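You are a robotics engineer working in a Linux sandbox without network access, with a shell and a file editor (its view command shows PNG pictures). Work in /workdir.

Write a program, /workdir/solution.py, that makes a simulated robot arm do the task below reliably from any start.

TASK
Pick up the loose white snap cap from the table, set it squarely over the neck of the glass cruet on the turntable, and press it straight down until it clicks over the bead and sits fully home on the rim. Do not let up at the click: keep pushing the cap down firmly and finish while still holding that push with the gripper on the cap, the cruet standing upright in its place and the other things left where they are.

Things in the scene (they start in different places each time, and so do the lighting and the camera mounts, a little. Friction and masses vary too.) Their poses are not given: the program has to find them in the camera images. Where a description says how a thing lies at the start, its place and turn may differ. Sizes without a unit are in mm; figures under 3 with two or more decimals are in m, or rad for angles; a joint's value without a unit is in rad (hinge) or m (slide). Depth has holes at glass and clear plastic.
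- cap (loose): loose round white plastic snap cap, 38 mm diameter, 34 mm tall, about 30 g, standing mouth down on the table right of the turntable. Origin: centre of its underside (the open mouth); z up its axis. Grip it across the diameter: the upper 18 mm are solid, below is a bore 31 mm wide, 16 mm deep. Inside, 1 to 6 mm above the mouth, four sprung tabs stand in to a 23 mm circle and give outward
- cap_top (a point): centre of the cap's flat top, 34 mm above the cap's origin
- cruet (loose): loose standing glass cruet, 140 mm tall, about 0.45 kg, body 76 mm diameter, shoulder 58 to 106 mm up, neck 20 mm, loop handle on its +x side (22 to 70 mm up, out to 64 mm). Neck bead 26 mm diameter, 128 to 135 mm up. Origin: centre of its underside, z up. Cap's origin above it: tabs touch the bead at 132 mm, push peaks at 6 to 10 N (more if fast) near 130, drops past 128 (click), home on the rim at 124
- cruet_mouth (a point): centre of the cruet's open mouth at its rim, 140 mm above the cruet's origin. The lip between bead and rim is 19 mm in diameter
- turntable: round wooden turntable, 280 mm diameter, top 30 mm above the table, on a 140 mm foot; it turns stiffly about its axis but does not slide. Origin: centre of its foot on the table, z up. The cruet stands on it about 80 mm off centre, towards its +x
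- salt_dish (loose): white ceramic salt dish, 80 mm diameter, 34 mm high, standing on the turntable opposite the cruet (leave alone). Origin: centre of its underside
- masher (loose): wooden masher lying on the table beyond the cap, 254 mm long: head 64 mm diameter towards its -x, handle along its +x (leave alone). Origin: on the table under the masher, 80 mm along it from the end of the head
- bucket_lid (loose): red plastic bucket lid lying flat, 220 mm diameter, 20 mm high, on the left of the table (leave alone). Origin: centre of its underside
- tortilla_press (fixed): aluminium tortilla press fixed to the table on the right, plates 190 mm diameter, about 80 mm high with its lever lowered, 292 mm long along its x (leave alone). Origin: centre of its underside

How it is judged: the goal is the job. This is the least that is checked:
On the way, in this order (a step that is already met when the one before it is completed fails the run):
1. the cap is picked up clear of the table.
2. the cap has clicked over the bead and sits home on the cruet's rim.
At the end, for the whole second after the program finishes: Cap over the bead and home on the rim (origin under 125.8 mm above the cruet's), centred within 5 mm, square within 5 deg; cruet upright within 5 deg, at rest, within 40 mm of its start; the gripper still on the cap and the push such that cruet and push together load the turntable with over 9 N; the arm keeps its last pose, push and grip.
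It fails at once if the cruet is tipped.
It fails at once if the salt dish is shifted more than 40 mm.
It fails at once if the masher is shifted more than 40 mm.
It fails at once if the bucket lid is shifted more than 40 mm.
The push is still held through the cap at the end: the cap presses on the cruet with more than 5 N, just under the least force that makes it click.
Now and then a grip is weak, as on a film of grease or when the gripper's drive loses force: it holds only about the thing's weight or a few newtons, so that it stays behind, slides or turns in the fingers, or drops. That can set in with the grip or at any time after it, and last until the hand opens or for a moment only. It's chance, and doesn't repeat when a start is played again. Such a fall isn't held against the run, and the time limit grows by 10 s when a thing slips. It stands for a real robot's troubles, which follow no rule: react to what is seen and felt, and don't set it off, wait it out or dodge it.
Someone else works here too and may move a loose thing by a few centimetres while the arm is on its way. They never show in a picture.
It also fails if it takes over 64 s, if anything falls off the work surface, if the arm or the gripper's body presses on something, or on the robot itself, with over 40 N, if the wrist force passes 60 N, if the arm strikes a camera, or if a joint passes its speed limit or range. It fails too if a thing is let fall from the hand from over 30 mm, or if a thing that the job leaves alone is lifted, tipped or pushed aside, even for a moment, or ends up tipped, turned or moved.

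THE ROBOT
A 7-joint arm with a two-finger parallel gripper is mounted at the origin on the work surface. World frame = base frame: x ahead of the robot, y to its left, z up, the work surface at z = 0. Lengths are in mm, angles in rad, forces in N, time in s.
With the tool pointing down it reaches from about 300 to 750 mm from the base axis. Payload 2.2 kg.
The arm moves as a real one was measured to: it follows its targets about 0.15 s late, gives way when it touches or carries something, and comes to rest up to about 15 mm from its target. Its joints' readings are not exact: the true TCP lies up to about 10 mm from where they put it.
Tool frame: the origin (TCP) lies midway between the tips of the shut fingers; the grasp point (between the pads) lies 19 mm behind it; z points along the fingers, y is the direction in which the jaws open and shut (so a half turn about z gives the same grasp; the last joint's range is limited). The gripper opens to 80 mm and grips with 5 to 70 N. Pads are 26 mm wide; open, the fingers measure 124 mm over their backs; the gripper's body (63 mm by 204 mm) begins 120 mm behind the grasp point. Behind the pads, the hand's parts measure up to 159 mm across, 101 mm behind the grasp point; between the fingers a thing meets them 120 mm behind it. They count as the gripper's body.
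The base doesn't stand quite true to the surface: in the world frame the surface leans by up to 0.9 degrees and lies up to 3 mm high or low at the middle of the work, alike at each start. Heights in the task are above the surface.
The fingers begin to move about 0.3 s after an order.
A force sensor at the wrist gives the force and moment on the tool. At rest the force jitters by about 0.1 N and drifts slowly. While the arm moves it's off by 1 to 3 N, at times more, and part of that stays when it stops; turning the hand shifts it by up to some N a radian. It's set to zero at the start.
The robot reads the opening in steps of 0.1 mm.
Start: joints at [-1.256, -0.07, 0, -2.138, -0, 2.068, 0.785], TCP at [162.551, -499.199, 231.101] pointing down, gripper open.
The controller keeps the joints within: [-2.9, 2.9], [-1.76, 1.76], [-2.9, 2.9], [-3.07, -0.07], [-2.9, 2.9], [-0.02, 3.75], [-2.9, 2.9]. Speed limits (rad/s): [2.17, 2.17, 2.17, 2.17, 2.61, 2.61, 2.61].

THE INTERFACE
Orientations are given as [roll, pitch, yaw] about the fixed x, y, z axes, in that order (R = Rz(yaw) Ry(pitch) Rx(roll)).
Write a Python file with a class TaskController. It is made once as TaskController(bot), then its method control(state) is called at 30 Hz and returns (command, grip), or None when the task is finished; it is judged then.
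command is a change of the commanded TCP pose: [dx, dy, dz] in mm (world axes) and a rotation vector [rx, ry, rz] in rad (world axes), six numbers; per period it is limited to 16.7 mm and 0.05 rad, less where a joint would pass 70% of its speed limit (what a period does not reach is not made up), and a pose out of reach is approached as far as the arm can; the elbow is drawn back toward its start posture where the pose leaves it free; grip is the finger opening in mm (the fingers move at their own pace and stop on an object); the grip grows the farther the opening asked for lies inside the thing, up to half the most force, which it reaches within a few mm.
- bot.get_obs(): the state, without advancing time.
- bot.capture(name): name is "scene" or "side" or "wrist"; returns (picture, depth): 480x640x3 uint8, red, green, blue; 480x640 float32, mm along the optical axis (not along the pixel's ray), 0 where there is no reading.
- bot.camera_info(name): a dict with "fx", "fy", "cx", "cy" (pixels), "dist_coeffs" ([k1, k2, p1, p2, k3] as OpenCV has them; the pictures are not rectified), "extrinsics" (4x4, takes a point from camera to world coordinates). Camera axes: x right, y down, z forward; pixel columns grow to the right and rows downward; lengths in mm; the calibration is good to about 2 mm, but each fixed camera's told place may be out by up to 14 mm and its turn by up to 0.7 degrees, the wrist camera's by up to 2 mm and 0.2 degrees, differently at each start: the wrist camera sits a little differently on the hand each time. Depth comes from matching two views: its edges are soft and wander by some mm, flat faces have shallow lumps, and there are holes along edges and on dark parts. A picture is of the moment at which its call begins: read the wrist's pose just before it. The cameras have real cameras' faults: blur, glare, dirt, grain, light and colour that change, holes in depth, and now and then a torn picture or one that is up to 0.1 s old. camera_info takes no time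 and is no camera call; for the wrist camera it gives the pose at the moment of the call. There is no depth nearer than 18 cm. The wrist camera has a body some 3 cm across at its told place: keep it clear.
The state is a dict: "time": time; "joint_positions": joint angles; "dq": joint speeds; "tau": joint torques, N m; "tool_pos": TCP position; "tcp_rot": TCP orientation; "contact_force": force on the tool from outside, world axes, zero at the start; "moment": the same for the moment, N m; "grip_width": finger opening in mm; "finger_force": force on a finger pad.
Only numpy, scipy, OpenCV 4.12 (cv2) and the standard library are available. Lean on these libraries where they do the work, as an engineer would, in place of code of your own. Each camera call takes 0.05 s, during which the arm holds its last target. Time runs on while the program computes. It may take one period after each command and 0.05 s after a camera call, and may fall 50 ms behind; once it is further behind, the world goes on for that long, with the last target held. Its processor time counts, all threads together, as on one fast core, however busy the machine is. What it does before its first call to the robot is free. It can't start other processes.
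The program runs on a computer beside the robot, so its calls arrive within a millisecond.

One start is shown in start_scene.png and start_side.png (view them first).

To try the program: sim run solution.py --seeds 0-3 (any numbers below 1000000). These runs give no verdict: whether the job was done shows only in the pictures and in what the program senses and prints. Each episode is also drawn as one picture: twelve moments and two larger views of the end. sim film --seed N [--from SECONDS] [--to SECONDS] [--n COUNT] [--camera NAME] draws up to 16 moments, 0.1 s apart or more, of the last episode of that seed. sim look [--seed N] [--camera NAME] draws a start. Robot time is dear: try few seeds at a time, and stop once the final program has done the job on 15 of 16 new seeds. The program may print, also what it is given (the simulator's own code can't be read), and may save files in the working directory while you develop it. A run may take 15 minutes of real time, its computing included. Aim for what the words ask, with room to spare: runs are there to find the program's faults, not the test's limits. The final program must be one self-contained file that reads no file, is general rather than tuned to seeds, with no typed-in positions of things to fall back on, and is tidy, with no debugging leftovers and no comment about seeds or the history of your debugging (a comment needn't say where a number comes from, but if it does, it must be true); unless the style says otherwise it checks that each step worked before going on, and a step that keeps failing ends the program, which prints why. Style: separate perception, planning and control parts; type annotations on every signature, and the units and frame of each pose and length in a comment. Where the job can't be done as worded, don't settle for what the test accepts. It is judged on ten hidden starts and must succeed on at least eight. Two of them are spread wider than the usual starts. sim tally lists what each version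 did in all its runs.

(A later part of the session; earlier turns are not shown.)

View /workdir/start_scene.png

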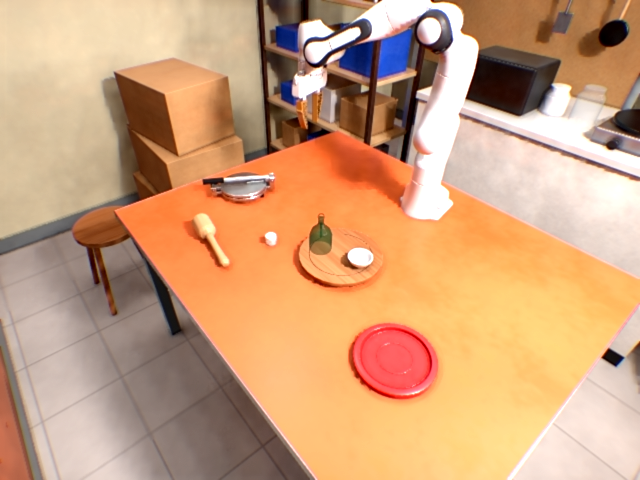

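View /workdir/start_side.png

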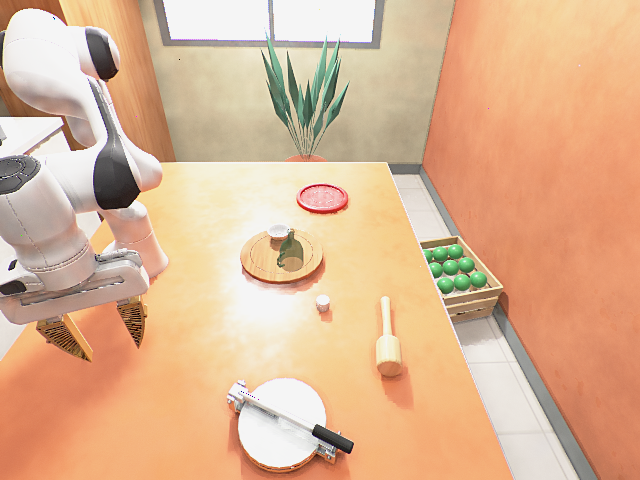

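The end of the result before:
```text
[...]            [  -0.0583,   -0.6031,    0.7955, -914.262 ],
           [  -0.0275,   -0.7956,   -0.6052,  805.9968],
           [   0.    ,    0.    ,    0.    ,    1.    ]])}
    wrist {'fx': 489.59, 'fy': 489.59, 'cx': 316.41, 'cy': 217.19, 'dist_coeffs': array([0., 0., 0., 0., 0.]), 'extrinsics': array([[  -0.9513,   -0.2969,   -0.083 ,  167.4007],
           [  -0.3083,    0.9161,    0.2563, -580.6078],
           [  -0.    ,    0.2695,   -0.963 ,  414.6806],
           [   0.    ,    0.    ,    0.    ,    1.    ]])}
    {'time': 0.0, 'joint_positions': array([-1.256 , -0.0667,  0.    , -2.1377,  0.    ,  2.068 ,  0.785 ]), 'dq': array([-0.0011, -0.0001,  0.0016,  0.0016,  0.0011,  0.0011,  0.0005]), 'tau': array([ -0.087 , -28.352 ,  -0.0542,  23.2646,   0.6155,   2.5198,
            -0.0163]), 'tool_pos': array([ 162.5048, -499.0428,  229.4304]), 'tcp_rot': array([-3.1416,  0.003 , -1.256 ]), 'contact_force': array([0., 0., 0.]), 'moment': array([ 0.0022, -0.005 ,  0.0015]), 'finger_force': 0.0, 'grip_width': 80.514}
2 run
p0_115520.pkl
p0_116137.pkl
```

```bash
cd /workdir; cat > dev/a0.py <<'E'
import numpy as np,pickle,glob,cv2
from scipy.spatial.transform import Rotation as R
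np.set_printoptions(precision=3,suppress=True)
rows=[]
for f in sorted(glob.glob('data/p0_*')):
    d=pickle.load(open(f,'rb')); st=d['st']
    T=np.eye(4);T[:3,:3]=R.from_euler('xyz',st['tcp_rot']).as_matrix();T[:3,3]=st['tool_pos']
    print(np.linalg.inv(T)@d['wrist'][0]['extrinsics'])
    row=[]
    for n in ('scene','side'):
        i,im,dp=d[n];K=np.array([[i['fx'],0,i['cx']],[0,i['fy'],i['cy']],[0,0,1]])
        v,u=np.mgrid[:480,:640];xy=cv2.undistortPoints(np.c_[u.ravel(),v.ravel()].astype('f4')[:,None],K,i['dist_coeffs'])[:,0]
        P=np.c_[xy,np.ones(len(xy))]*dp.reshape(-1,1);E=i['extrinsics'];W=P@E[:3,:3].T+E[:3,3]
        ok=(dp.ravel()>0)&(W[:,0]>250)&(W[:,0]<800)&(abs(W[:,1])<500)&(abs(W[:,2])<30)
        A=np.c_[W[:,:2],np.ones(len(W))]
        for t in (10,6,4):
            c=np.linalg.lstsq(A[ok],W[ok,2],rcond=None)[0];h=W[:,2]-A@c;ok&=abs(h)<t
        print(n,c,h[ok].std())
        H=cv2.applyColorMap(np.clip((h+10)*4,0,255).astype('u1').reshape(480,640),cv2.COLORMAP_JET);H[dp==0]=0
        row.append(cv2.resize(H[130:430,130:480],None,fx=2,fy=2,interpolation=0))
    rows.append(np.hstack(row))
cv2.imwrite('pics/t.png',np.vstack(rows))
E
python3 dev/a0.py
```

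View /workdir/pics/t.png

```text
[[  -0.001   -0.964   -0.267   78.514]
 [   1.      -0.001   -0.      20.6  ]
 [   0.      -0.267    0.964 -185.479]
 [   0.       0.       0.       1.   ]]
scene [-0.011  0.019  9.575] 2.0687121917801052
side [-0.01   0.015  7.703] 1.9463565905909725
[[  -0.001   -0.964   -0.267   78.51 ]
 [   1.      -0.001   -0.      20.599]
 [   0.      -0.267    0.964 -185.489]
 [   0.       0.       0.       1.   ]]
scene [  0.005   0.016 -14.671] 2.062619139440492
side [-0.006  0.008 -7.018] 1.9390785603260343
```

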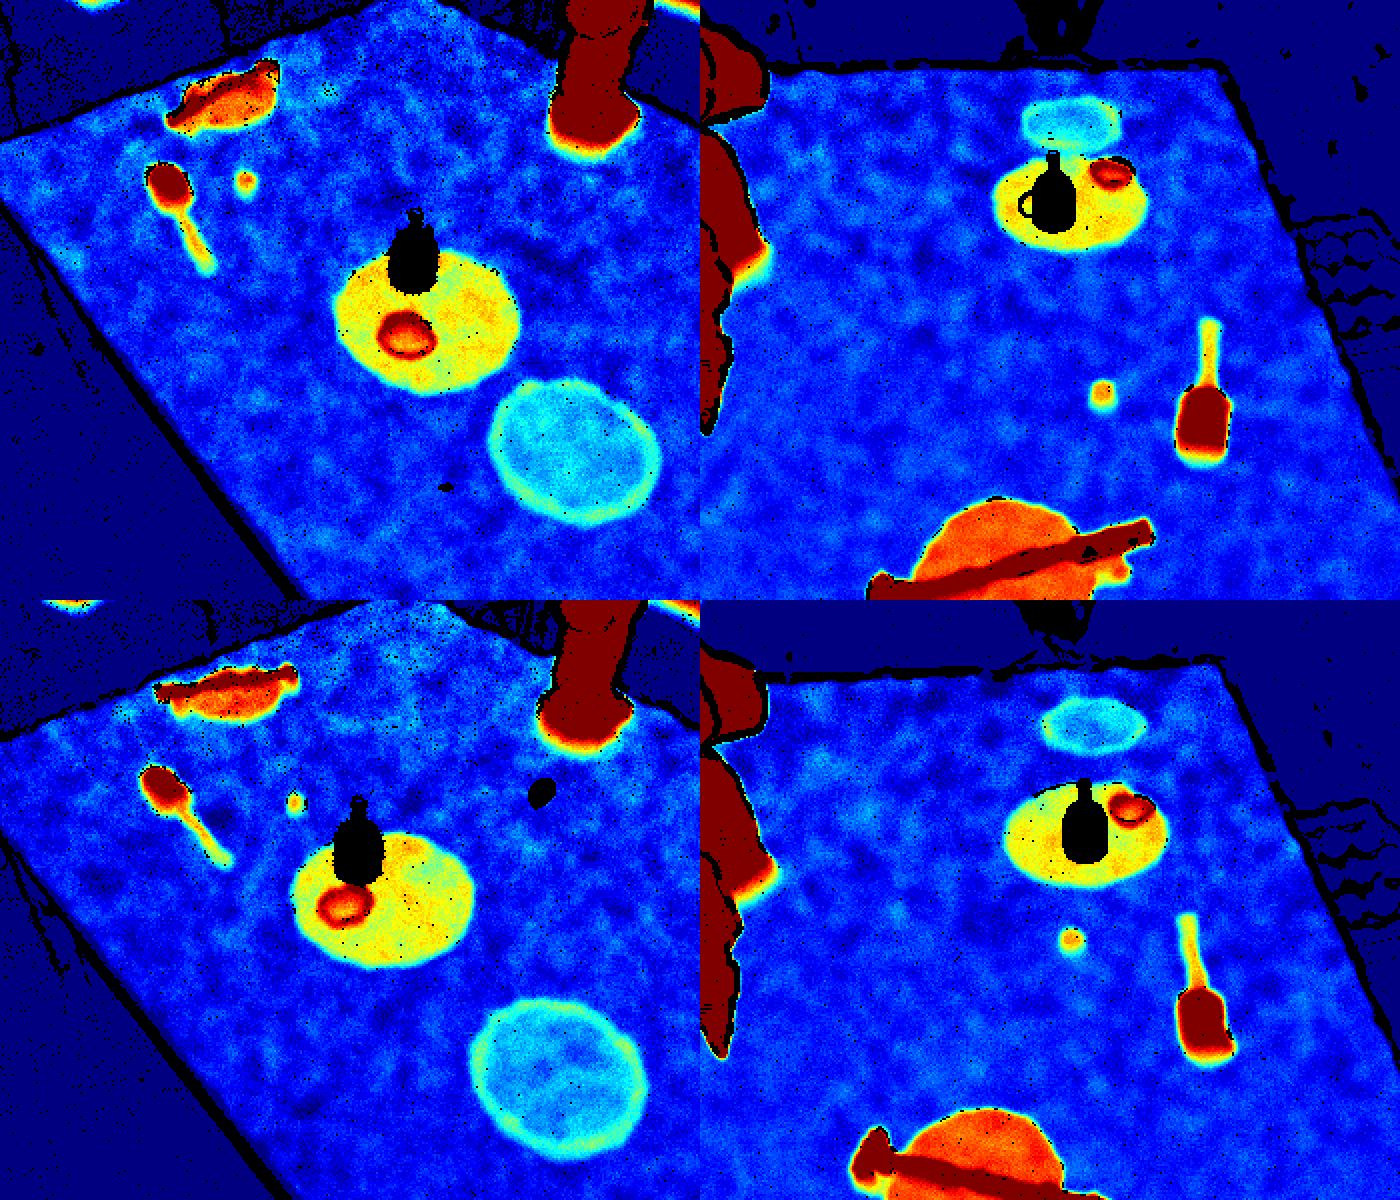

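```bash
cd /workdir; cat > dev/probe1.py <<'E'
import numpy as np, pickle, cv2
from scipy.spatial.transform import Rotation as R
np.set_printoptions(precision=2,suppress=True)
def cloud(i,dp):
    K=np.array([[i['fx'],0,i['cx']],[0,i['fy'],i['cy']],[0,0,1]])
    v,u=np.mgrid[:480,:640];xy=cv2.undistortPoints(np.c_[u.ravel(),v.ravel()].astype('f4')[:,None],K,np.array(i['dist_coeffs']))[:,0]
    E=np.array(i['extrinsics']);D=np.c_[xy,np.ones(len(xy))]@E[:3,:3].T;W=D*dp.reshape(-1,1)+E[:3,3]
    ok=(dp.ravel()>0)&(W[:,0]>250)&(W[:,0]<800)&(abs(W[:,1])<500)&(abs(W[:,2])<25)
    A=np.c_[W[:,:2],np.ones(len(W))]
    for t in (10,6,4):
        c=np.linalg.lstsq(A[ok][::20],W[ok,2][::20],rcond=None)[0];h=W[:,2]-A@c;ok&=abs(h)<t
    h[dp.ravel()==0]=-99
    return W.reshape(480,640,3),h.reshape(480,640),c,D.reshape(480,640,3),E[:3,3]
def cap(W,h):
    n,l,s,_=cv2.connectedComponentsWithStats((h>15).astype('u1'))
    for k in range(1,n):
        if s[k,4]<40: continue
        m=l==k;P=W[m]
        if np.ptp(P[:,:2],axis=0).max()<65 and 25<h[m].max()<45 and 300<P[0,0]<800 and abs(P[0,1])<500: return P[h[m]>h[m].max()-6].mean(0)
class TaskController:
    def __init__(s, bot): s.bot=bot; s.g=s.run(); s.log=[]; s.fr=[]; s.grip=80; s.tp=None
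    def cap(s,n,tag):
        st=s.bot.get_obs();i=s.bot.camera_info(n);im,dp=s.bot.capture(n);s.fr.append((tag,n,st,i,im,dp));return i,dp
    def wait(s,t):
        for _ in range(int(t*30)): yield np.zeros(6)
    def move(s,p,T,yaw=0):
        d=np.r_[np.array(p)-s.tp,(R.from_euler('xyz',[np.pi,0,yaw])*s.tr.inv()).as_rotvec()];n=int(T*30)
        u=np.linspace(0,1,n+1);u=u**3*(10-15*u+6*u*u)
        for k in np.diff(u): yield d*k
    def go(s,p,T):
        p=np.array(p,float)
        yield from s.move(p,T); yield from s.wait(.7); print('open',s.st['tool_pos']-p,s.st['tcp_rot'])
        for _ in range(40): yield np.r_[(p-s.st['tool_pos'])*.08,0,0,0]
        yield from s.wait(.3); print('  closed',s.st['tool_pos']-p,s.tp-p,s.st['tcp_rot'],s.st['contact_force'])
    def run(s):
        s.cap('scene','0');i,dp=s.cap('side','0');W,h,c,D,o=cloud(i,dp);cp=cap(W,h)
        n,l,st,ce=cv2.connectedComponentsWithStats(cv2.morphologyEx((dp==0).astype('u1'),cv2.MORPH_OPEN,np.ones((5,5))))
        for k in range(1,n):
            d=D[int(ce[k,1]),int(ce[k,0])];p=o+d*(80-o[2])/d[2]
            if 450<st[k,4]<2000 and 300<p[0]<750 and abs(p[1])<400: cr=p
        print(cp,cr)
        yield from s.go([cp[0],cp[1],130],2.5)
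        i,dp=s.cap('wrist','capA');W,h,c,D,o=cloud(i,dp);cp=cap(W,h);z=c@[cp[0],cp[1],1];print(cp,c*[1e3,1e3,1],z)
        yield from s.go([cp[0],cp[1],55],1)
        i,dp=s.cap('wrist','capB');W,h,c,D,o=cloud(i,dp);print(cap(W,h),c*[1e3,1e3,1],c@[cp[0],cp[1],1])
        yield from s.go([cp[0],cp[1],z+7],1.5);s.cap('wrist','capC')
        s.grip=25;yield from s.wait(1.5);s.cap('wrist','held0');print(s.st['grip_width'],s.st['finger_force'])
        yield from s.go([cp[0],cp[1],230],1.5);s.cap('wrist','held1')
        yield from s.go([cr[0]-50,cr[1],215],2);s.cap('wrist','crA');s.cap('side','crA');s.cap('scene','crA')
        yield from s.go([cr[0]-30,cr[1],195],1);s.cap('wrist','crB')
        yield from s.go([cr[0],cr[1],260],1);s.cap('wrist','crC')
        yield from s.go([cr[0],cr[1],200],1);s.cap('wrist','crD');s.cap('side','crD');s.cap('scene','crD')
    def control(s, st):
        s.st=st
        if s.tp is None: s.tp=np.array([162.551,-499.199,231.101]);s.tr=R.from_euler('xyz',[np.pi,0,-1.256])
        try: c=next(s.g)
        except StopIteration:
            pickle.dump((s.log,s.fr),open('/workdir/data/p1_%d.pkl'%int(s.fr[0][3]['extrinsics'][0][3]*100),'wb'));return None
        s.tp=s.tp+c[:3];s.tr=R.from_rotvec(c[3:])*s.tr;s.log.append((st,s.tp))
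        return c,s.grip
E
sim run dev/probe1.py --seeds 0-1; ls data pics
```

```text
seed 0: ran (33.72 s)
  peaks (forces smoothed over 0.04 s; joint_speed as a share of its limit): {'wrist_N': 1.58, 'joint_speed': 0.37}
  printed:
    [ 587.6  -296.96   34.67] [524.69  76.85  80.  ]
    open [ 1.16 -3.04 -3.69] [ 3.12 -0.02 -0.01]
      closed [ 1.09 -0.65  0.21] [-5.93  5.3   6.03] [ 3.13 -0.01 -0.01] [-1.14 -0.33 -0.14]
    [ 600.15 -300.91   36.51] [  9.99 -10.15  -6.1 ] 2.956419725508196
    open [-5.65  0.36 -2.08] [ 3.14  0.01 -0.01]
      closed [ 0.4  -0.19 -0.32] [ 5.14 -0.09  1.33] [ 3.13  0.01 -0.01] [-1.03 -0.26  0.  ]
    [ 601.27 -299.56   36.08] [ 9.86 -9.9  -6.42] 2.472158818661768
    open [-3.86 -0.05 -0.97] [-3.14  0.02 -0.01]
      closed [-0.13  0.05  0.08] [ 6.82 -1.35  0.71] [ 3.14  0.01 -0.01] [-1.09 -0.43  0.08]
    34.902 34.999875688008615
    open [ 2.28 -4.48 -4.2 ] [ 3.12 -0.01 -0.01]
      closed [ 0.83 -0.38  0.55] [-5.8   6.33  5.16] [ 3.12 -0.01 -0.01] [-1.14 -0.54 -0.42]
    open [-1.79 -2.05 -2.46] [3.13 0.03 0.02]
      closed [-0.39  0.85  0.14] [4.24 0.4  4.95] [-3.14  0.02  0.02] [-1.12 -0.3  -0.23]
    open [-6.82  0.82 -2.29] [-3.13  0.01  0.02]
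      closed [ 0.72  0.14 -0.4 ] [ 5.83 -1.05  2.4 ] [-3.13  0.01  0.02] [-1.44 -0.17 -0.17]
    open [ 1.57  2.38 -3.67] [-3.13 -0.02  0.02]
      closed [ 0.59  0.07 -0.48] [-4.2  -2.79  5.89] [-3.13 -0.01  0.01] [-1.13 -0.41 -0.18]
    open [-3.71  1.45 -2.15] [-3.13  0.02  0.02]
      closed [-0.18 -0.04  0.26] [ 5.8  -1.4   3.38] [-3.13  0.01  0.01] [-1.37 -0.4  -0.01]
seed 1: ran (33.72 s)
  peaks (forces smoothed over 0.04 s; joint_speed as a share of its limit): {'wrist_N': 1.57, 'joint_speed': 0.24}
  printed:
    [ 545.42 -186.17   22.82] [577.56  -1.56  80.  ]
    open [-3.96  0.78 -2.5 ] [ 3.14  0.01 -0.01]
      closed [ 0.21 -0.21 -0.3 ] [3.97 1.95 2.12] [ 3.13  0.   -0.01] [ 0.09  1.03 -0.04]
    [ 552.55 -186.02   36.49] [12.41 -8.58 -5.67] 2.7845851655093625
    open [-4.2  -0.63 -3.33] [ 3.14  0.02 -0.01]
      closed [ 0.5  -0.19 -0.52] [3.29 1.29 4.52] [ 3.13  0.01 -0.01] [0.06 0.79 0.08]
    [ 552.59 -183.98   36.06] [12.85 -7.52 -6.06] 2.4385091391829414
    open [-3.72 -0.67 -0.82] [ 3.14  0.02 -0.01]
      closed [-0.43  0.13  0.51] [ 6.57 -0.25  0.72] [ 3.14  0.01 -0.01] [ 0.37  0.89 -0.11]
    34.902 34.999963109294185
    open [ 2.62 -4.74 -4.23] [ 3.12 -0.01 -0.01]
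      closed [ 0.39 -0.09  0.45] [-5.08  5.71  5.38] [ 3.12 -0.01 -0.01] [ 0.34  0.92 -0.28]
    open [-0.97 -3.33 -3.2 ] [3.13 0.03 0.03]
      closed [-0.24  0.06 -0.13] [1.67 3.23 4.23] [3.13 0.02 0.02] [ 0.29  0.86 -0.3 ]
    open [-6.6  -2.25 -2.22] [3.13 0.01 0.02]
      closed [ 0.92 -0.04 -0.45] [5.08 2.33 2.51] [3.13 0.01 0.02] [ 0.3   0.83 -0.24]
    open [ 1.92 -2.31 -3.59] [ 3.13 -0.02  0.02]
      closed [ 0.65 -0.03 -0.38] [-4.81  2.4   5.89] [ 3.13 -0.02  0.02] [ 0.39  0.76 -0.2 ]
    open [-3.16 -2.05 -2.3 ] [3.14 0.02 0.02]
      closed [-0.08  0.    0.17] [4.97 2.32 3.75] [3.14 0.01 0.02] [ 0.08  0.85 -0.05]
seed 0 drawn, picture: /workdir/pics/film_4_0.png
seed 1 drawn, picture: /workdir/pics/film_4_1.png
2 run
data:
p0_115520.pkl
p0_116137.pkl
p1_115520.pkl
p1_116137.pkl

pics:
film_4_0.png
film_4_1.png
look_1.png
look_2.png
look_3.png
look_4.png
t.png
```

```bash
cd /workdir; cat > dev/a1.py <<'E'
import numpy as np,pickle,glob,cv2
log,fr=pickle.load(open('data/p1_115520.pkl','rb'))
def tile(tags,out):
    cols=[]
    for t,n,st,i,im,dp in fr:
        if n=='wrist' and t in tags:
            H=cv2.applyColorMap(np.clip((dp-150),0,255).astype('u1'),cv2.COLORMAP_JET);H[dp==0]=0
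            cols.append(np.hstack([im[...,::-1],H]))
    cv2.imwrite(out,np.vstack(cols))
tile(('capA','capB','capC','held1'),'pics/t.png');tile(('crA','crB','crC','crD'),'pics/t2.png')
E
python3 dev/a1.py
```

View /workdir/pics/t.png

View /workdir/pics/t2.png

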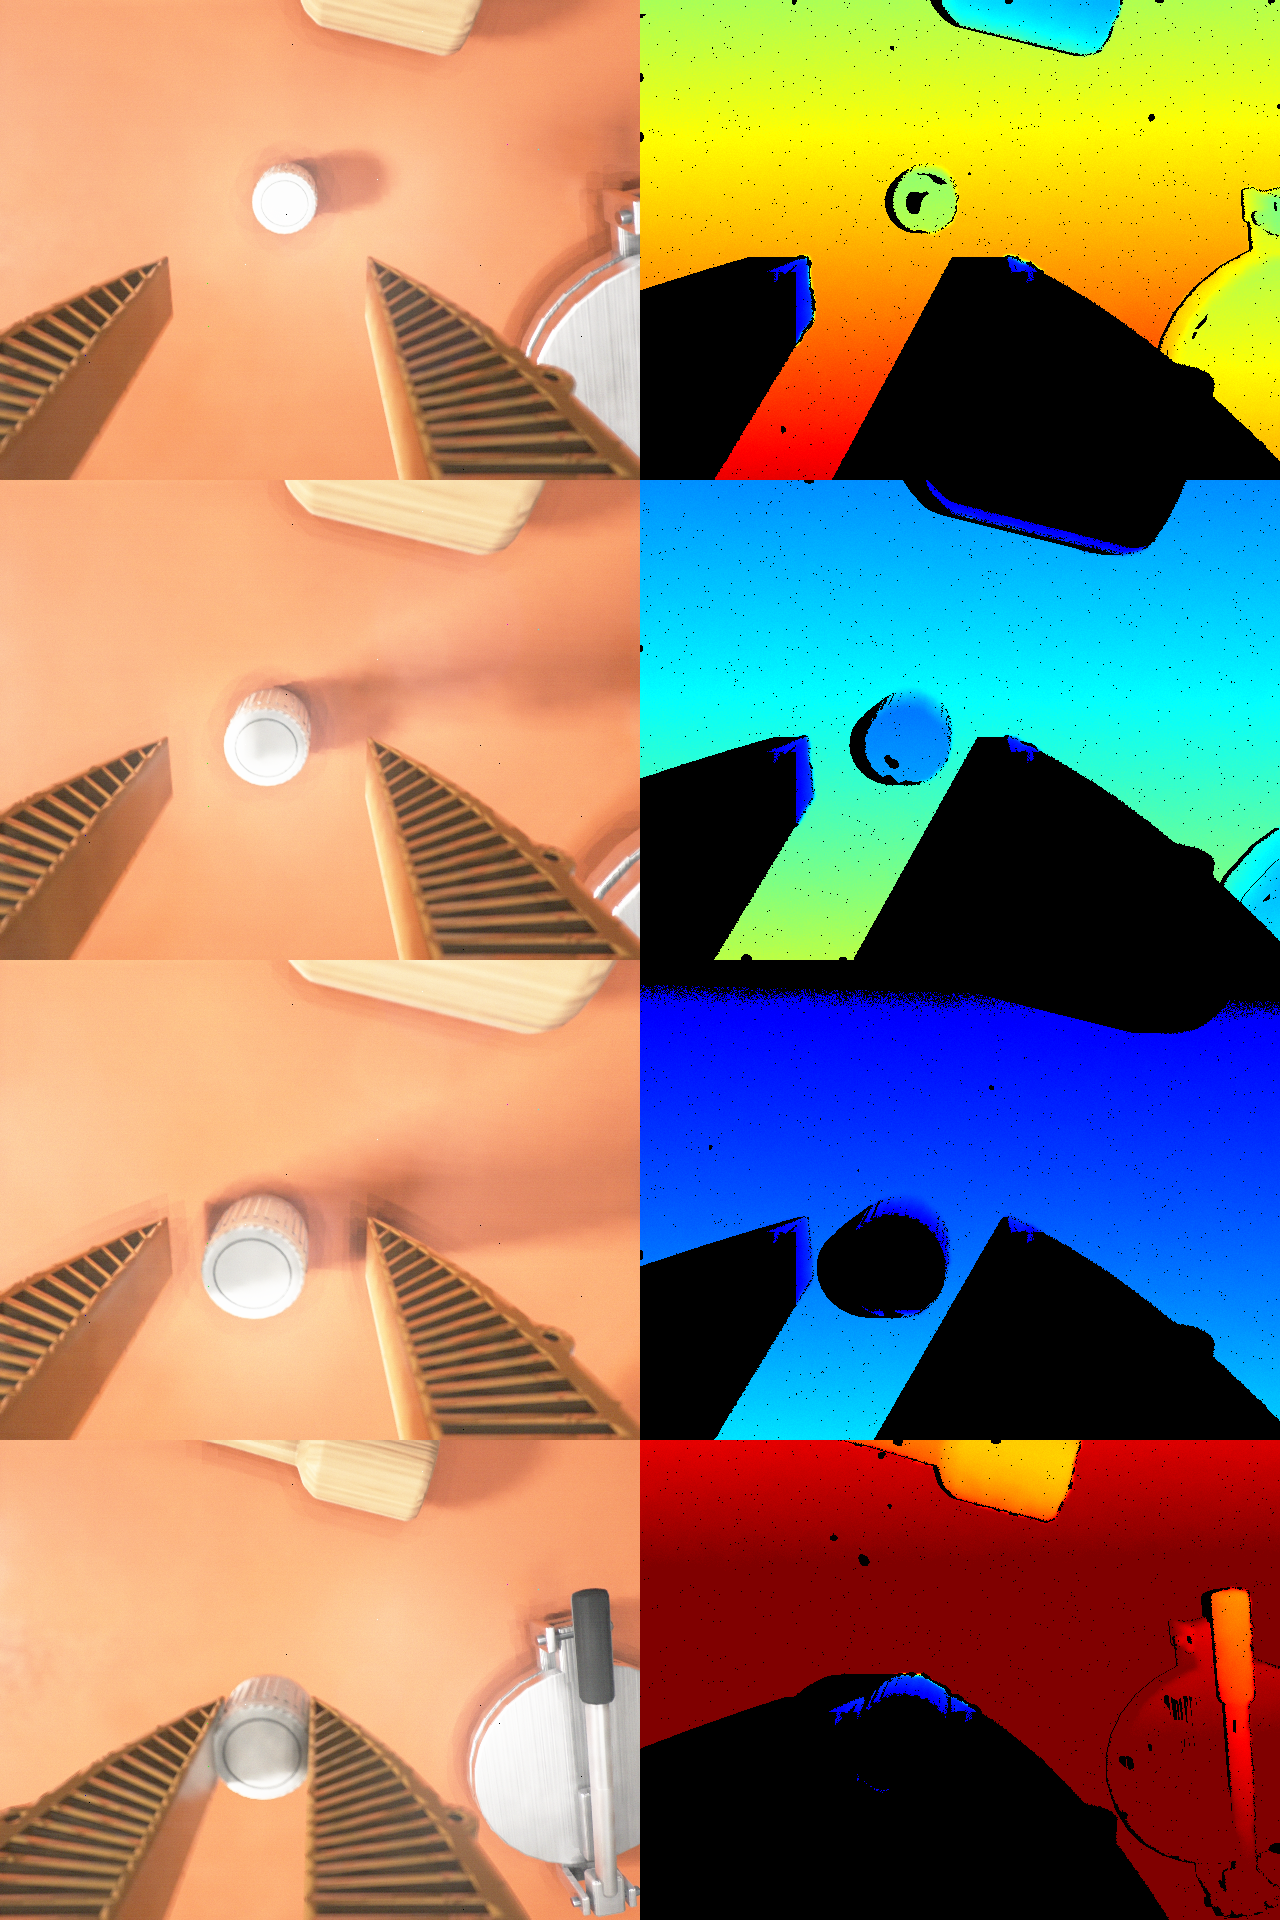

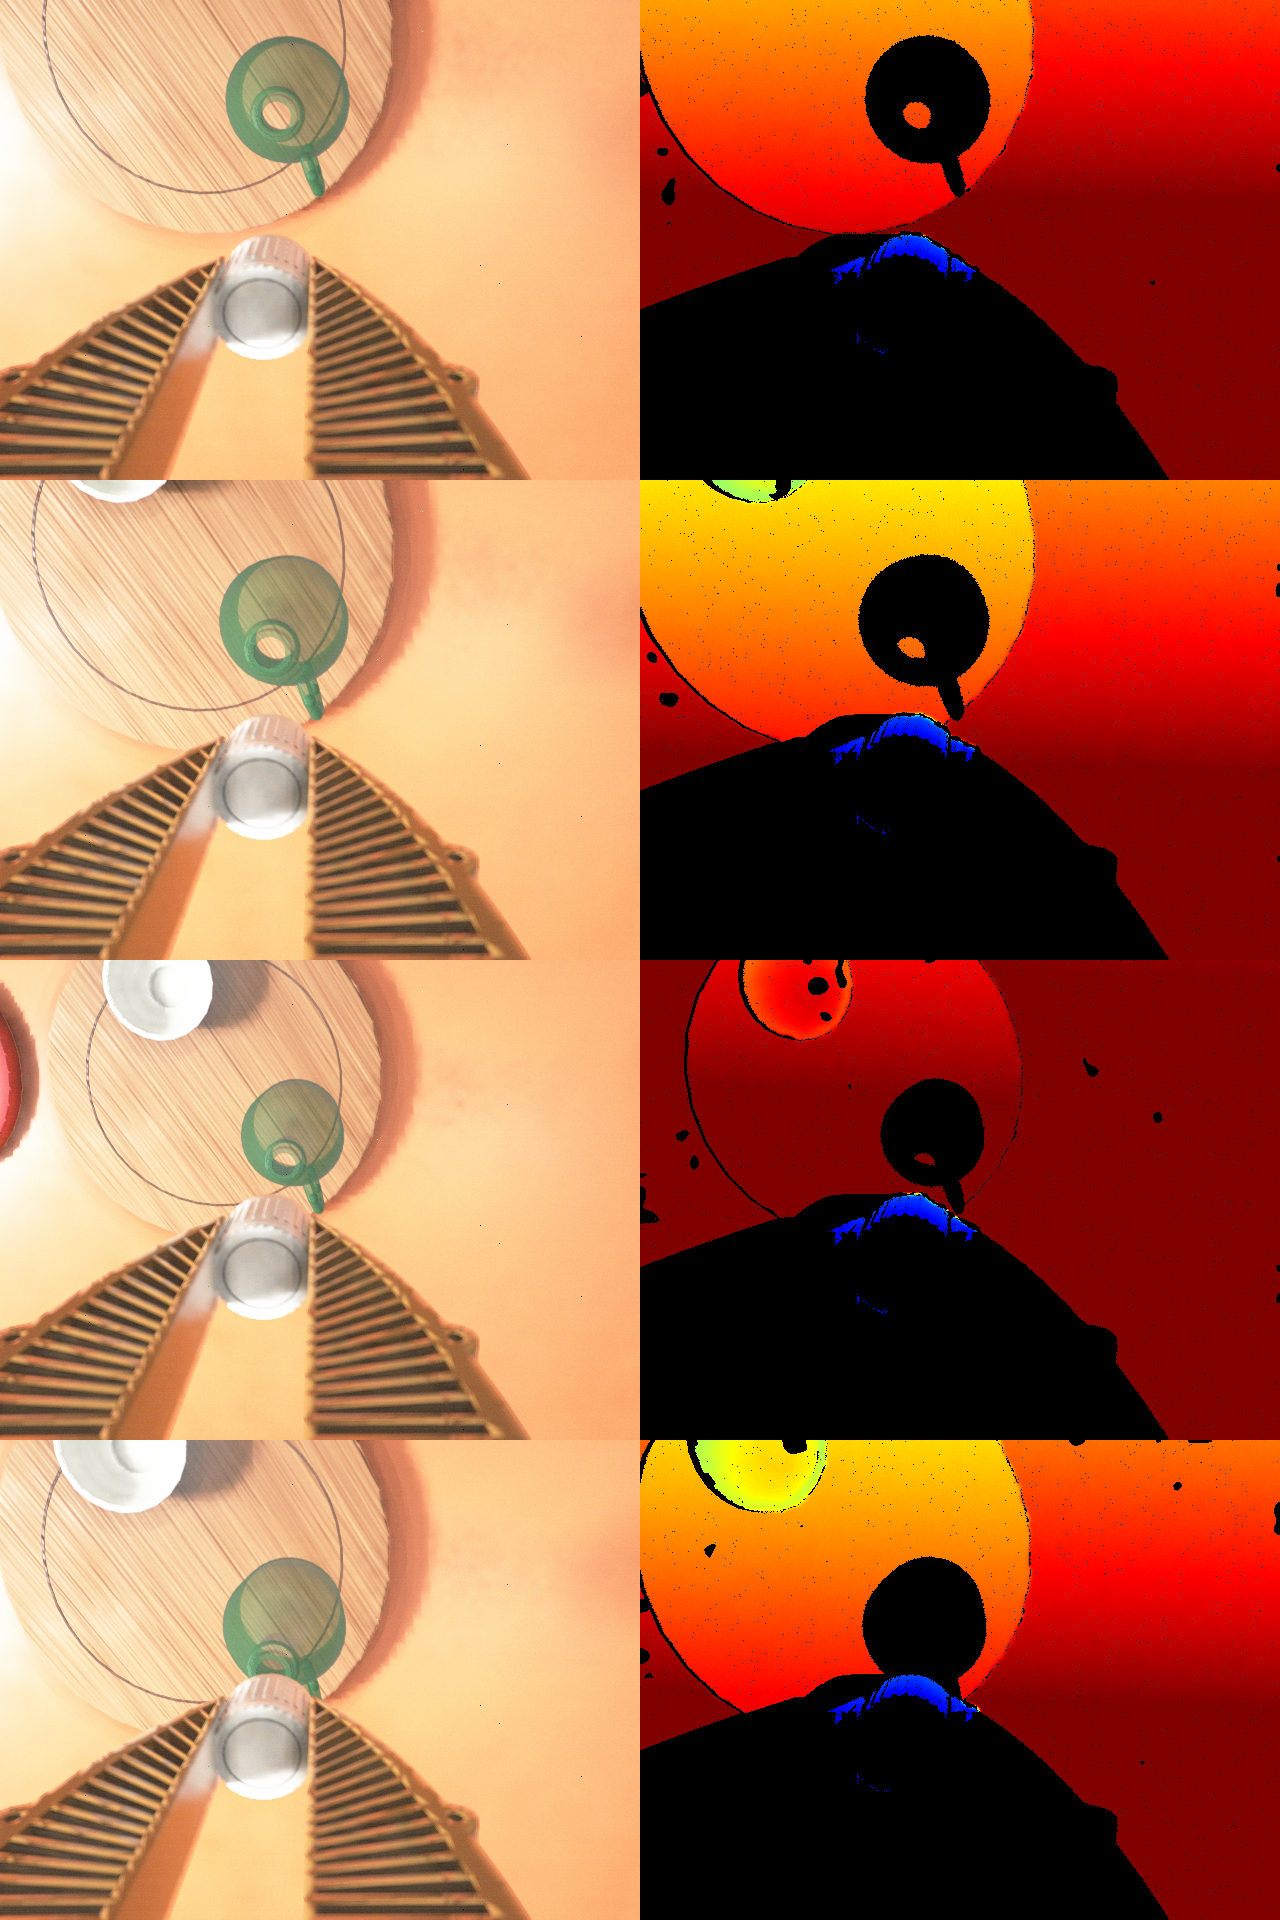

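```bash
cd /workdir; cat > dev/a2.py <<'E'
import numpy as np,pickle,glob,cv2,sys
from scipy.optimize import least_squares
from scipy.ndimage import map_coordinates
from scipy.spatial.transform import Rotation as R
sys.path.insert(0,'dev')
np.set_printoptions(precision=2,suppress=True,linewidth=160)
def rays(i,uv):
    E=i['extrinsics'];return np.c_[(uv[:,0]-i['cx'])/i['fx'],(uv[:,1]-i['cy'])/i['fy'],np.ones(len(uv))]@E[:3,:3].T,E[:3,3]
def plane(W,z0):
    A=np.c_[W[:,:2],np.ones(len(W))];ok=abs(W[:,2]-z0)<10
    for t in (5,3,2,2):
        c=np.linalg.lstsq(A[ok],W[ok,2],rcond=None)[0];ok=abs(W[:,2]-A@c)<t
    return c
zo=[]
for f in sorted(glob.glob('data/p1_*')):
  log,fr=pickle.load(open(f,'rb'));row=[]
  for t,n,st,i,im,dp in fr:
    if n!='wrist':continue
    v,u=np.nonzero(dp>0);v=v[::10];u=u[::10];D,o=rays(i,np.c_[u,v]);W=o+D*dp[v,u,None]
    c0=plane(W,2)
    if t[:2]=='cr':
        c=plane(W,32)
        m=cv2.morphologyEx((dp==0).astype('u1'),cv2.MORPH_OPEN,np.ones((3,3)));m[228:]=0
        cs,_=cv2.findContours(m,cv2.RETR_EXTERNAL,cv2.CHAIN_APPROX_NONE);C=max(cs,key=cv2.contourArea)[:,0].astype(float);C=C[C[:,1]<225]
        D,o=rays(i,C);nn=np.r_[-c[:2],1];nn/=np.linalg.norm(nn);Q=R.align_vectors([nn],[[0,0,1]])[0].as_matrix();O=np.array([0,0,c[2]])
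        D=D@Q;o=(o-O)@Q;zs=np.array([0,20,40,58.]);P=o[:2]+D[:,None,:2]*((zs-o[2])/D[:,2:])[...,None]
        fun=lambda p:(np.linalg.norm(P-p[:2],axis=2)-p[2]).min(1)
        s=least_squares(fun,np.r_[P.mean((0,1)),38],loss='cauchy',f_scale=.5)
        print(t,'mouth',O+Q@np.r_[s.x[:2],140],'r',s.x[2:],np.median(abs(s.fun)).round(2),c[:2]*1e3,c0[:2]*1e3,((c-c0)@np.r_[s.x[:2],1]).round(2))
        print('    ',np.array([np.median(a) for a in np.array_split(s.fun,20)]))
        cs,hh=cv2.findContours(m,cv2.RETR_CCOMP,cv2.CHAIN_APPROX_NONE);cs=[a for a,b in zip(cs,hh[0]) if b[3]>=0 and len(a)>25]
        if cs:
            D,_=rays(i,max(cs,key=len)[:,0].astype(float));D=D@Q;zs=np.array([106,140.]);P=o[:2]+D[:,None,:2]*((zs-o[2])/D[:,2:])[...,None]
            s=least_squares(lambda p:(np.linalg.norm(P-p[:2],axis=2)-p[2]).max(1),np.r_[s.x[:2],7]);print('    neck',O+Q@np.r_[s.x[:2],140],s.x[2:])
    else:
        g=cv2.GaussianBlur(im.mean(2).astype('f4'),(0,0),.7);b=cv2.morphologyEx(g,cv2.MORPH_BLACKHAT,np.ones((5,5)))
        u0={'capA':(284,203,23),'capB':(265,267,30),'capC':(254,311,38),'held0':(262,313,38),'held1':(262,313,38)}[t];a=np.linspace(0,6.28,60);best=max(((np.minimum(map_coordinates(b,[u0[1]+dy+u0[2]*.95*np.sin(a),u0[0]+dx+u0[2]*np.cos(a)],order=1),15).mean(),dx,dy) for dx in range(-20,21) for dy in range(-20,21)))
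        rr=u0[2]+np.arange(-3,3,.2);U=u0[0]+best[1]+rr*np.cos(a)[:,None];V=u0[1]+best[2]+.95*rr*np.sin(a)[:,None];k=map_coordinates(b,[V,U],order=3).argmax(1);C=np.c_[U[range(60),k],V[range(60),k]]
        D,o=rays(i,C);nn=np.r_[-c0[:2],1];P=o+D*((c0[2]+34-o@nn)/(D@nn))[:,None]
        s=least_squares(lambda p:np.linalg.norm(P[:,:2]-p[:2],axis=1)-p[2],np.r_[P[:,:2].mean(0),13],loss='cauchy',f_scale=.2);print(t,s.x,np.median(abs(s.fun)).round(2),st['tool_pos'],(c0@np.r_[s.x[:2],1]).round(2))
    if t in('capC','held1','crD'): row.append(cv2.resize(im[215:375,180:340,::-1],None,fx=3.5,fy=3.5,interpolation=cv2.INTER_CUBIC))
  zo.append(np.hstack(row))
cv2.imwrite('pics/t.png',np.vstack(zo))
for st,tp in log[-205::4]: print('%.2f'%st['time'],tp,st['tool_pos'],st['contact_force'])
E
python3 dev/a2.py
```

View /workdir/pics/t.png

```text
capA [ 599.5  -300.81   13.7 ] 0.05 [ 588.69 -297.6   130.21] 2.94
capB [ 599.19 -299.23   13.69] 0.04 [ 600.54 -301.1    54.68] 2.45
capC [ 598.96 -298.32   13.7 ] 0.04 [ 600.02 -300.86   10.04] 2.21
held0 [ 598.96 -301.7    13.7 ] 0.03 [ 600.09 -300.87   10.09] 2.26
held1 [ 490.85 -277.83   32.39] 0.14 [ 600.98 -301.29  230.55] 2.1
crA mouth [537.33  76.68 176.76] r [37.48] 0.2 [19.05  1.67] [18.32  1.46] 29.96
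     [-0.07 -0.02  0.05 -0.04  0.08 -0.01  0.04  0.13 -0.26  6.1  21.48 16.91  2.49  0.09 -0.09  0.03 -0.04 -0.13  0.11  0.04]
    neck [535.84  77.89 176.73] [8.24]
crB mouth [537.16  77.24 176.35] r [37.43] 0.18 [18.48  2.21] [18.52  1.94] 29.95
     [-0.02  0.03  0.03  0.02  0.03 -0.02  0.09 -0.03 -0.12  0.07 12.05  5.63 -0.1  -0.01  0.05  0.09  0.01 -0.11 -0.16 -0.06]
    neck [535.52  78.08 176.33] [8.35]
crC mouth [538.07  76.51 176.32] r [37.29] 0.21 [19.03  0.3 ] [18.45  1.05] 30.0
     [-0.02  0.24  0.3   0.22 -0.01 -0.08 -0.05 -0.17 -0.03 -0.14  0.12  0.13  0.1  -0.18  0.05  0.08  0.09 -0.03 -0.23 -0.35]
    neck [537.13  76.93 176.3 ] [8.08]
crD mouth [537.11  77.33 175.89] r [37.39] 0.18 [18.53  1.16] [18.52  1.2 ] 29.97
     [-0.11  0.06  0.48  0.17  0.12 -0.09 -0.14 -0.17 -0.07  0.04  0.01 -0.04 -0.1   0.1   0.07  0.04 -0.13 -0.04 -0.2  -0.11]
capA [ 551.14 -185.9    13.74] 0.05 [ 545.63 -186.38  129.7 ] 2.77
capB [ 550.57 -184.18   13.74] 0.04 [ 553.05 -186.2    54.48] 2.39
capC [ 550.21 -183.26   13.73] 0.03 [ 552.11 -185.88   10.29] 2.22
held0 [ 550.18 -184.75   13.74] 0.05 [ 552.15 -185.89   10.31] 2.23
held1 [ 441.5  -159.07   32.33] 0.18 [ 552.94 -186.1   230.45] 1.68
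crA mouth [582.04  10.26 175.3 ] r [37.51] 0.22 [16.43 -4.36] [17.07 -3.99] 29.98
     [-0.06  0.07  0.04  0.03  0.1  -0.04 -0.1  -0.12  0.02 -0.12  2.81 16.57 23.6  11.01  0.22  0.03 -0.11 -0.02 -0.04 -0.06]
    neck [580.69  11.66 175.27] [8.29]
crB mouth [581.65  10.9  174.95] r [37.52] 0.23 [17.1 -3.4] [17.03 -3.35] 29.91
     [-0.11  0.08  0.03  0.08  0.01 -0.07  0.01  0.27 -0.37 -0.16  0.03  9.09 23.13 18.12  2.79  0.15  0.13 -0.12 -0.07 -0.2 ]
    neck [581.25  11.23 174.94] [7.33]
crC mouth [582.48   9.94 174.98] r [37.4] 0.25 [17.68 -5.42] [17.27 -4.46] 30.09
     [-0.05  0.15  0.31  0.17  0.16 -0.08 -0.19 -0.09 -0.08  0.2  17.26  6.41 -0.    0.24  0.02  0.16 -0.04 -0.11 -0.35 -0.16]
    neck [582.96  10.03 174.98] [6.91]
crD mouth [581.65  10.91 174.55] r [37.47] 0.24 [17.06 -4.14] [17.11 -4.18] 29.96
     [-0.16 -0.    0.5   0.31  0.51  0.22  0.01 -0.24 -0.11 -0.11  1.62 -0.05  0.46 -0.03 -0.03 -0.12 -0.13 -0.3  -0.23 -0.15]
25.33 [552.64   0.77 197.51] [548.46  -1.57 194.52] [ 0.43  0.92 -0.15]
25.47 [552.64   0.77 197.51] [548.49  -1.58 194.54] [ 0.22  0.91 -0.19]
25.65 [553.12   0.72 198.71] [548.46  -1.61 194.52] [ 0.39  0.99 -0.16]
25.78 [555.68   0.49 205.13] [548.74  -1.63 194.78] [ 0.04  1.   -0.61]
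25.92 [560.55   0.03 217.35] [552.18  -1.75 198.28] [ 0.28  0.97 -0.84]
26.05 [566.65  -0.54 232.65] [560.46  -2.12 207.99] [ 1.17  0.83 -0.26]
26.18 [572.33  -1.07 246.88] [567.36  -2.73 223.23] [ 0.55  0.75 -0.59]
26.32 [576.12  -1.42 256.38] [572.88  -3.39 240.18] [ 1.13  1.25 -0.11]
26.45 [577.49  -1.55 259.83] [576.43  -3.83 253.11] [0.06 0.99 0.13]
26.58 [577.56  -1.56 260.  ] [578.41  -3.97 258.28] [0.43 1.02 0.13]
26.72 [577.56  -1.56 260.  ] [579.13  -3.93 257.39] [ 0.09  0.95 -0.12]
26.85 [577.56  -1.56 260.  ] [579.34  -3.87 255.99] [ 0.19  0.88 -0.12]
26.98 [577.56  -1.56 260.  ] [579.43  -3.87 256.12] [0.28 0.94 0.  ]
27.12 [577.56  -1.56 260.  ] [579.52  -3.89 256.43] [ 0.4   0.91 -0.02]
27.25 [577.41  -1.37 260.29] [579.48  -3.87 256.41] [ 0.26  0.87 -0.06]
27.38 [576.8   -0.64 261.43] [579.45  -3.84 256.41] [ 0.4   0.85 -0.12]
27.52 [576.2   0.  262.5] [579.38  -3.35 256.87] [ 0.3   0.61 -0.06]
27.65 [575.62   0.41 263.34] [579.38  -2.53 257.71] [ 0.35  0.75 -0.38]
27.78 [575.06   0.6  263.94] [579.29  -2.01 258.35] [ 0.21  0.98 -0.03]
27.92 [574.54   0.69 264.4 ] [579.12  -1.8  258.66] [ 0.2   0.92 -0.14]
28.05 [574.08   0.75 264.8 ] [578.92  -1.71 258.81] [ 0.49  1.01 -0.11]
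28.18 [573.67   0.8  265.15] [578.77  -1.67 258.95] [ 0.4   0.9  -0.18]
28.32 [573.31   0.82 265.45] [578.66  -1.61 259.1 ] [ 0.58  0.79 -0.15]
28.45 [572.98   0.83 265.72] [578.55  -1.59 259.21] [ 0.45  0.85 -0.13]
28.58 [572.75   0.84 265.89] [578.45  -1.59 259.31] [ 0.58  0.73 -0.28]
28.72 [572.75   0.84 265.89] [578.29  -1.59 259.43] [ 0.4   0.76 -0.1 ]
28.85 [572.75   0.84 265.89] [578.23  -1.61 259.62] [ 0.44  0.82 -0.29]
29.03 [572.84   0.79 264.63] [578.2   -1.58 259.63] [ 0.44  0.87 -0.02]
29.17 [573.34   0.54 257.86] [578.2   -1.59 259.64] [ 0.45  0.91 -0.13]
29.30 [574.28   0.08 244.98] [577.74  -1.77 258.98] [0.38 0.81 0.44]
29.43 [575.45  -0.51 228.84] [573.32  -2.15 250.9 ] [0.51 1.23 0.62]
29.57 [576.55  -1.06 213.83] [569.99  -2.63 234.86] [ 0.94  0.82 -0.22]
29.70 [577.28  -1.42 203.82] [571.19  -3.09 216.76] [ 1.05  1.1  -0.92]
29.83 [577.55  -1.55 200.18] [572.71  -3.43 203.32] [ 0.41  0.91 -0.65]
29.97 [577.56  -1.56 200.  ] [573.7   -3.59 197.81] [ 0.68  1.1  -0.46]
30.10 [577.56  -1.56 200.  ] [574.24  -3.59 197.68] [0.07 0.93 0.05]
30.23 [577.56  -1.56 200.  ] [574.38  -3.6  197.7 ] [ 0.18  1.01 -0.09]
30.37 [577.56  -1.56 200.  ] [574.41  -3.61 197.73] [0.29 0.9  0.04]
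30.50 [577.56  -1.56 200.  ] [574.41  -3.61 197.71] [0.2  1.   0.07]
30.63 [577.81  -1.4  200.18] [574.4   -3.61 197.7 ] [ 0.45  0.87 -0.05]
30.77 [578.82  -0.74 200.92] [574.42  -3.6  197.71] [ 0.08  0.97 -0.22]
30.90 [579.78  -0.14 201.64] [574.68  -3.25 197.77] [0.27 0.79 0.05]
31.03 [580.63   0.26 202.33] [575.04  -2.55 197.88] [ 0.28  0.87 -0.2 ]
31.17 [581.37   0.46 202.99] [575.35  -2.03 197.97] [ 0.24  0.93 -0.08]
31.30 [581.98   0.57 203.55] [575.91  -1.87 198.52] [ 0.33  0.84 -0.06]
31.43 [582.33   0.65 203.83] [576.8   -1.78 199.46] [0.28 0.72 0.31]
31.57 [582.45   0.71 203.88] [577.36  -1.73 200.03] [ 0.25  0.78 -0.1 ]
31.70 [582.48   0.74 203.84] [577.48  -1.62 200.16] [0.05 0.74 0.01]
31.83 [582.51   0.76 203.79] [577.48  -1.59 200.17] [ 0.11  0.96 -0.01]
31.97 [582.53   0.76 203.75] [577.5   -1.58 200.19] [ 0.14  0.88 -0.06]
32.10 [582.53   0.76 203.75] [577.48  -1.54 200.16] [ 0.05  0.78 -0.26]
32.23 [582.53   0.76 203.75] [577.49  -1.58 200.19] [0.12 0.76 0.04]
```

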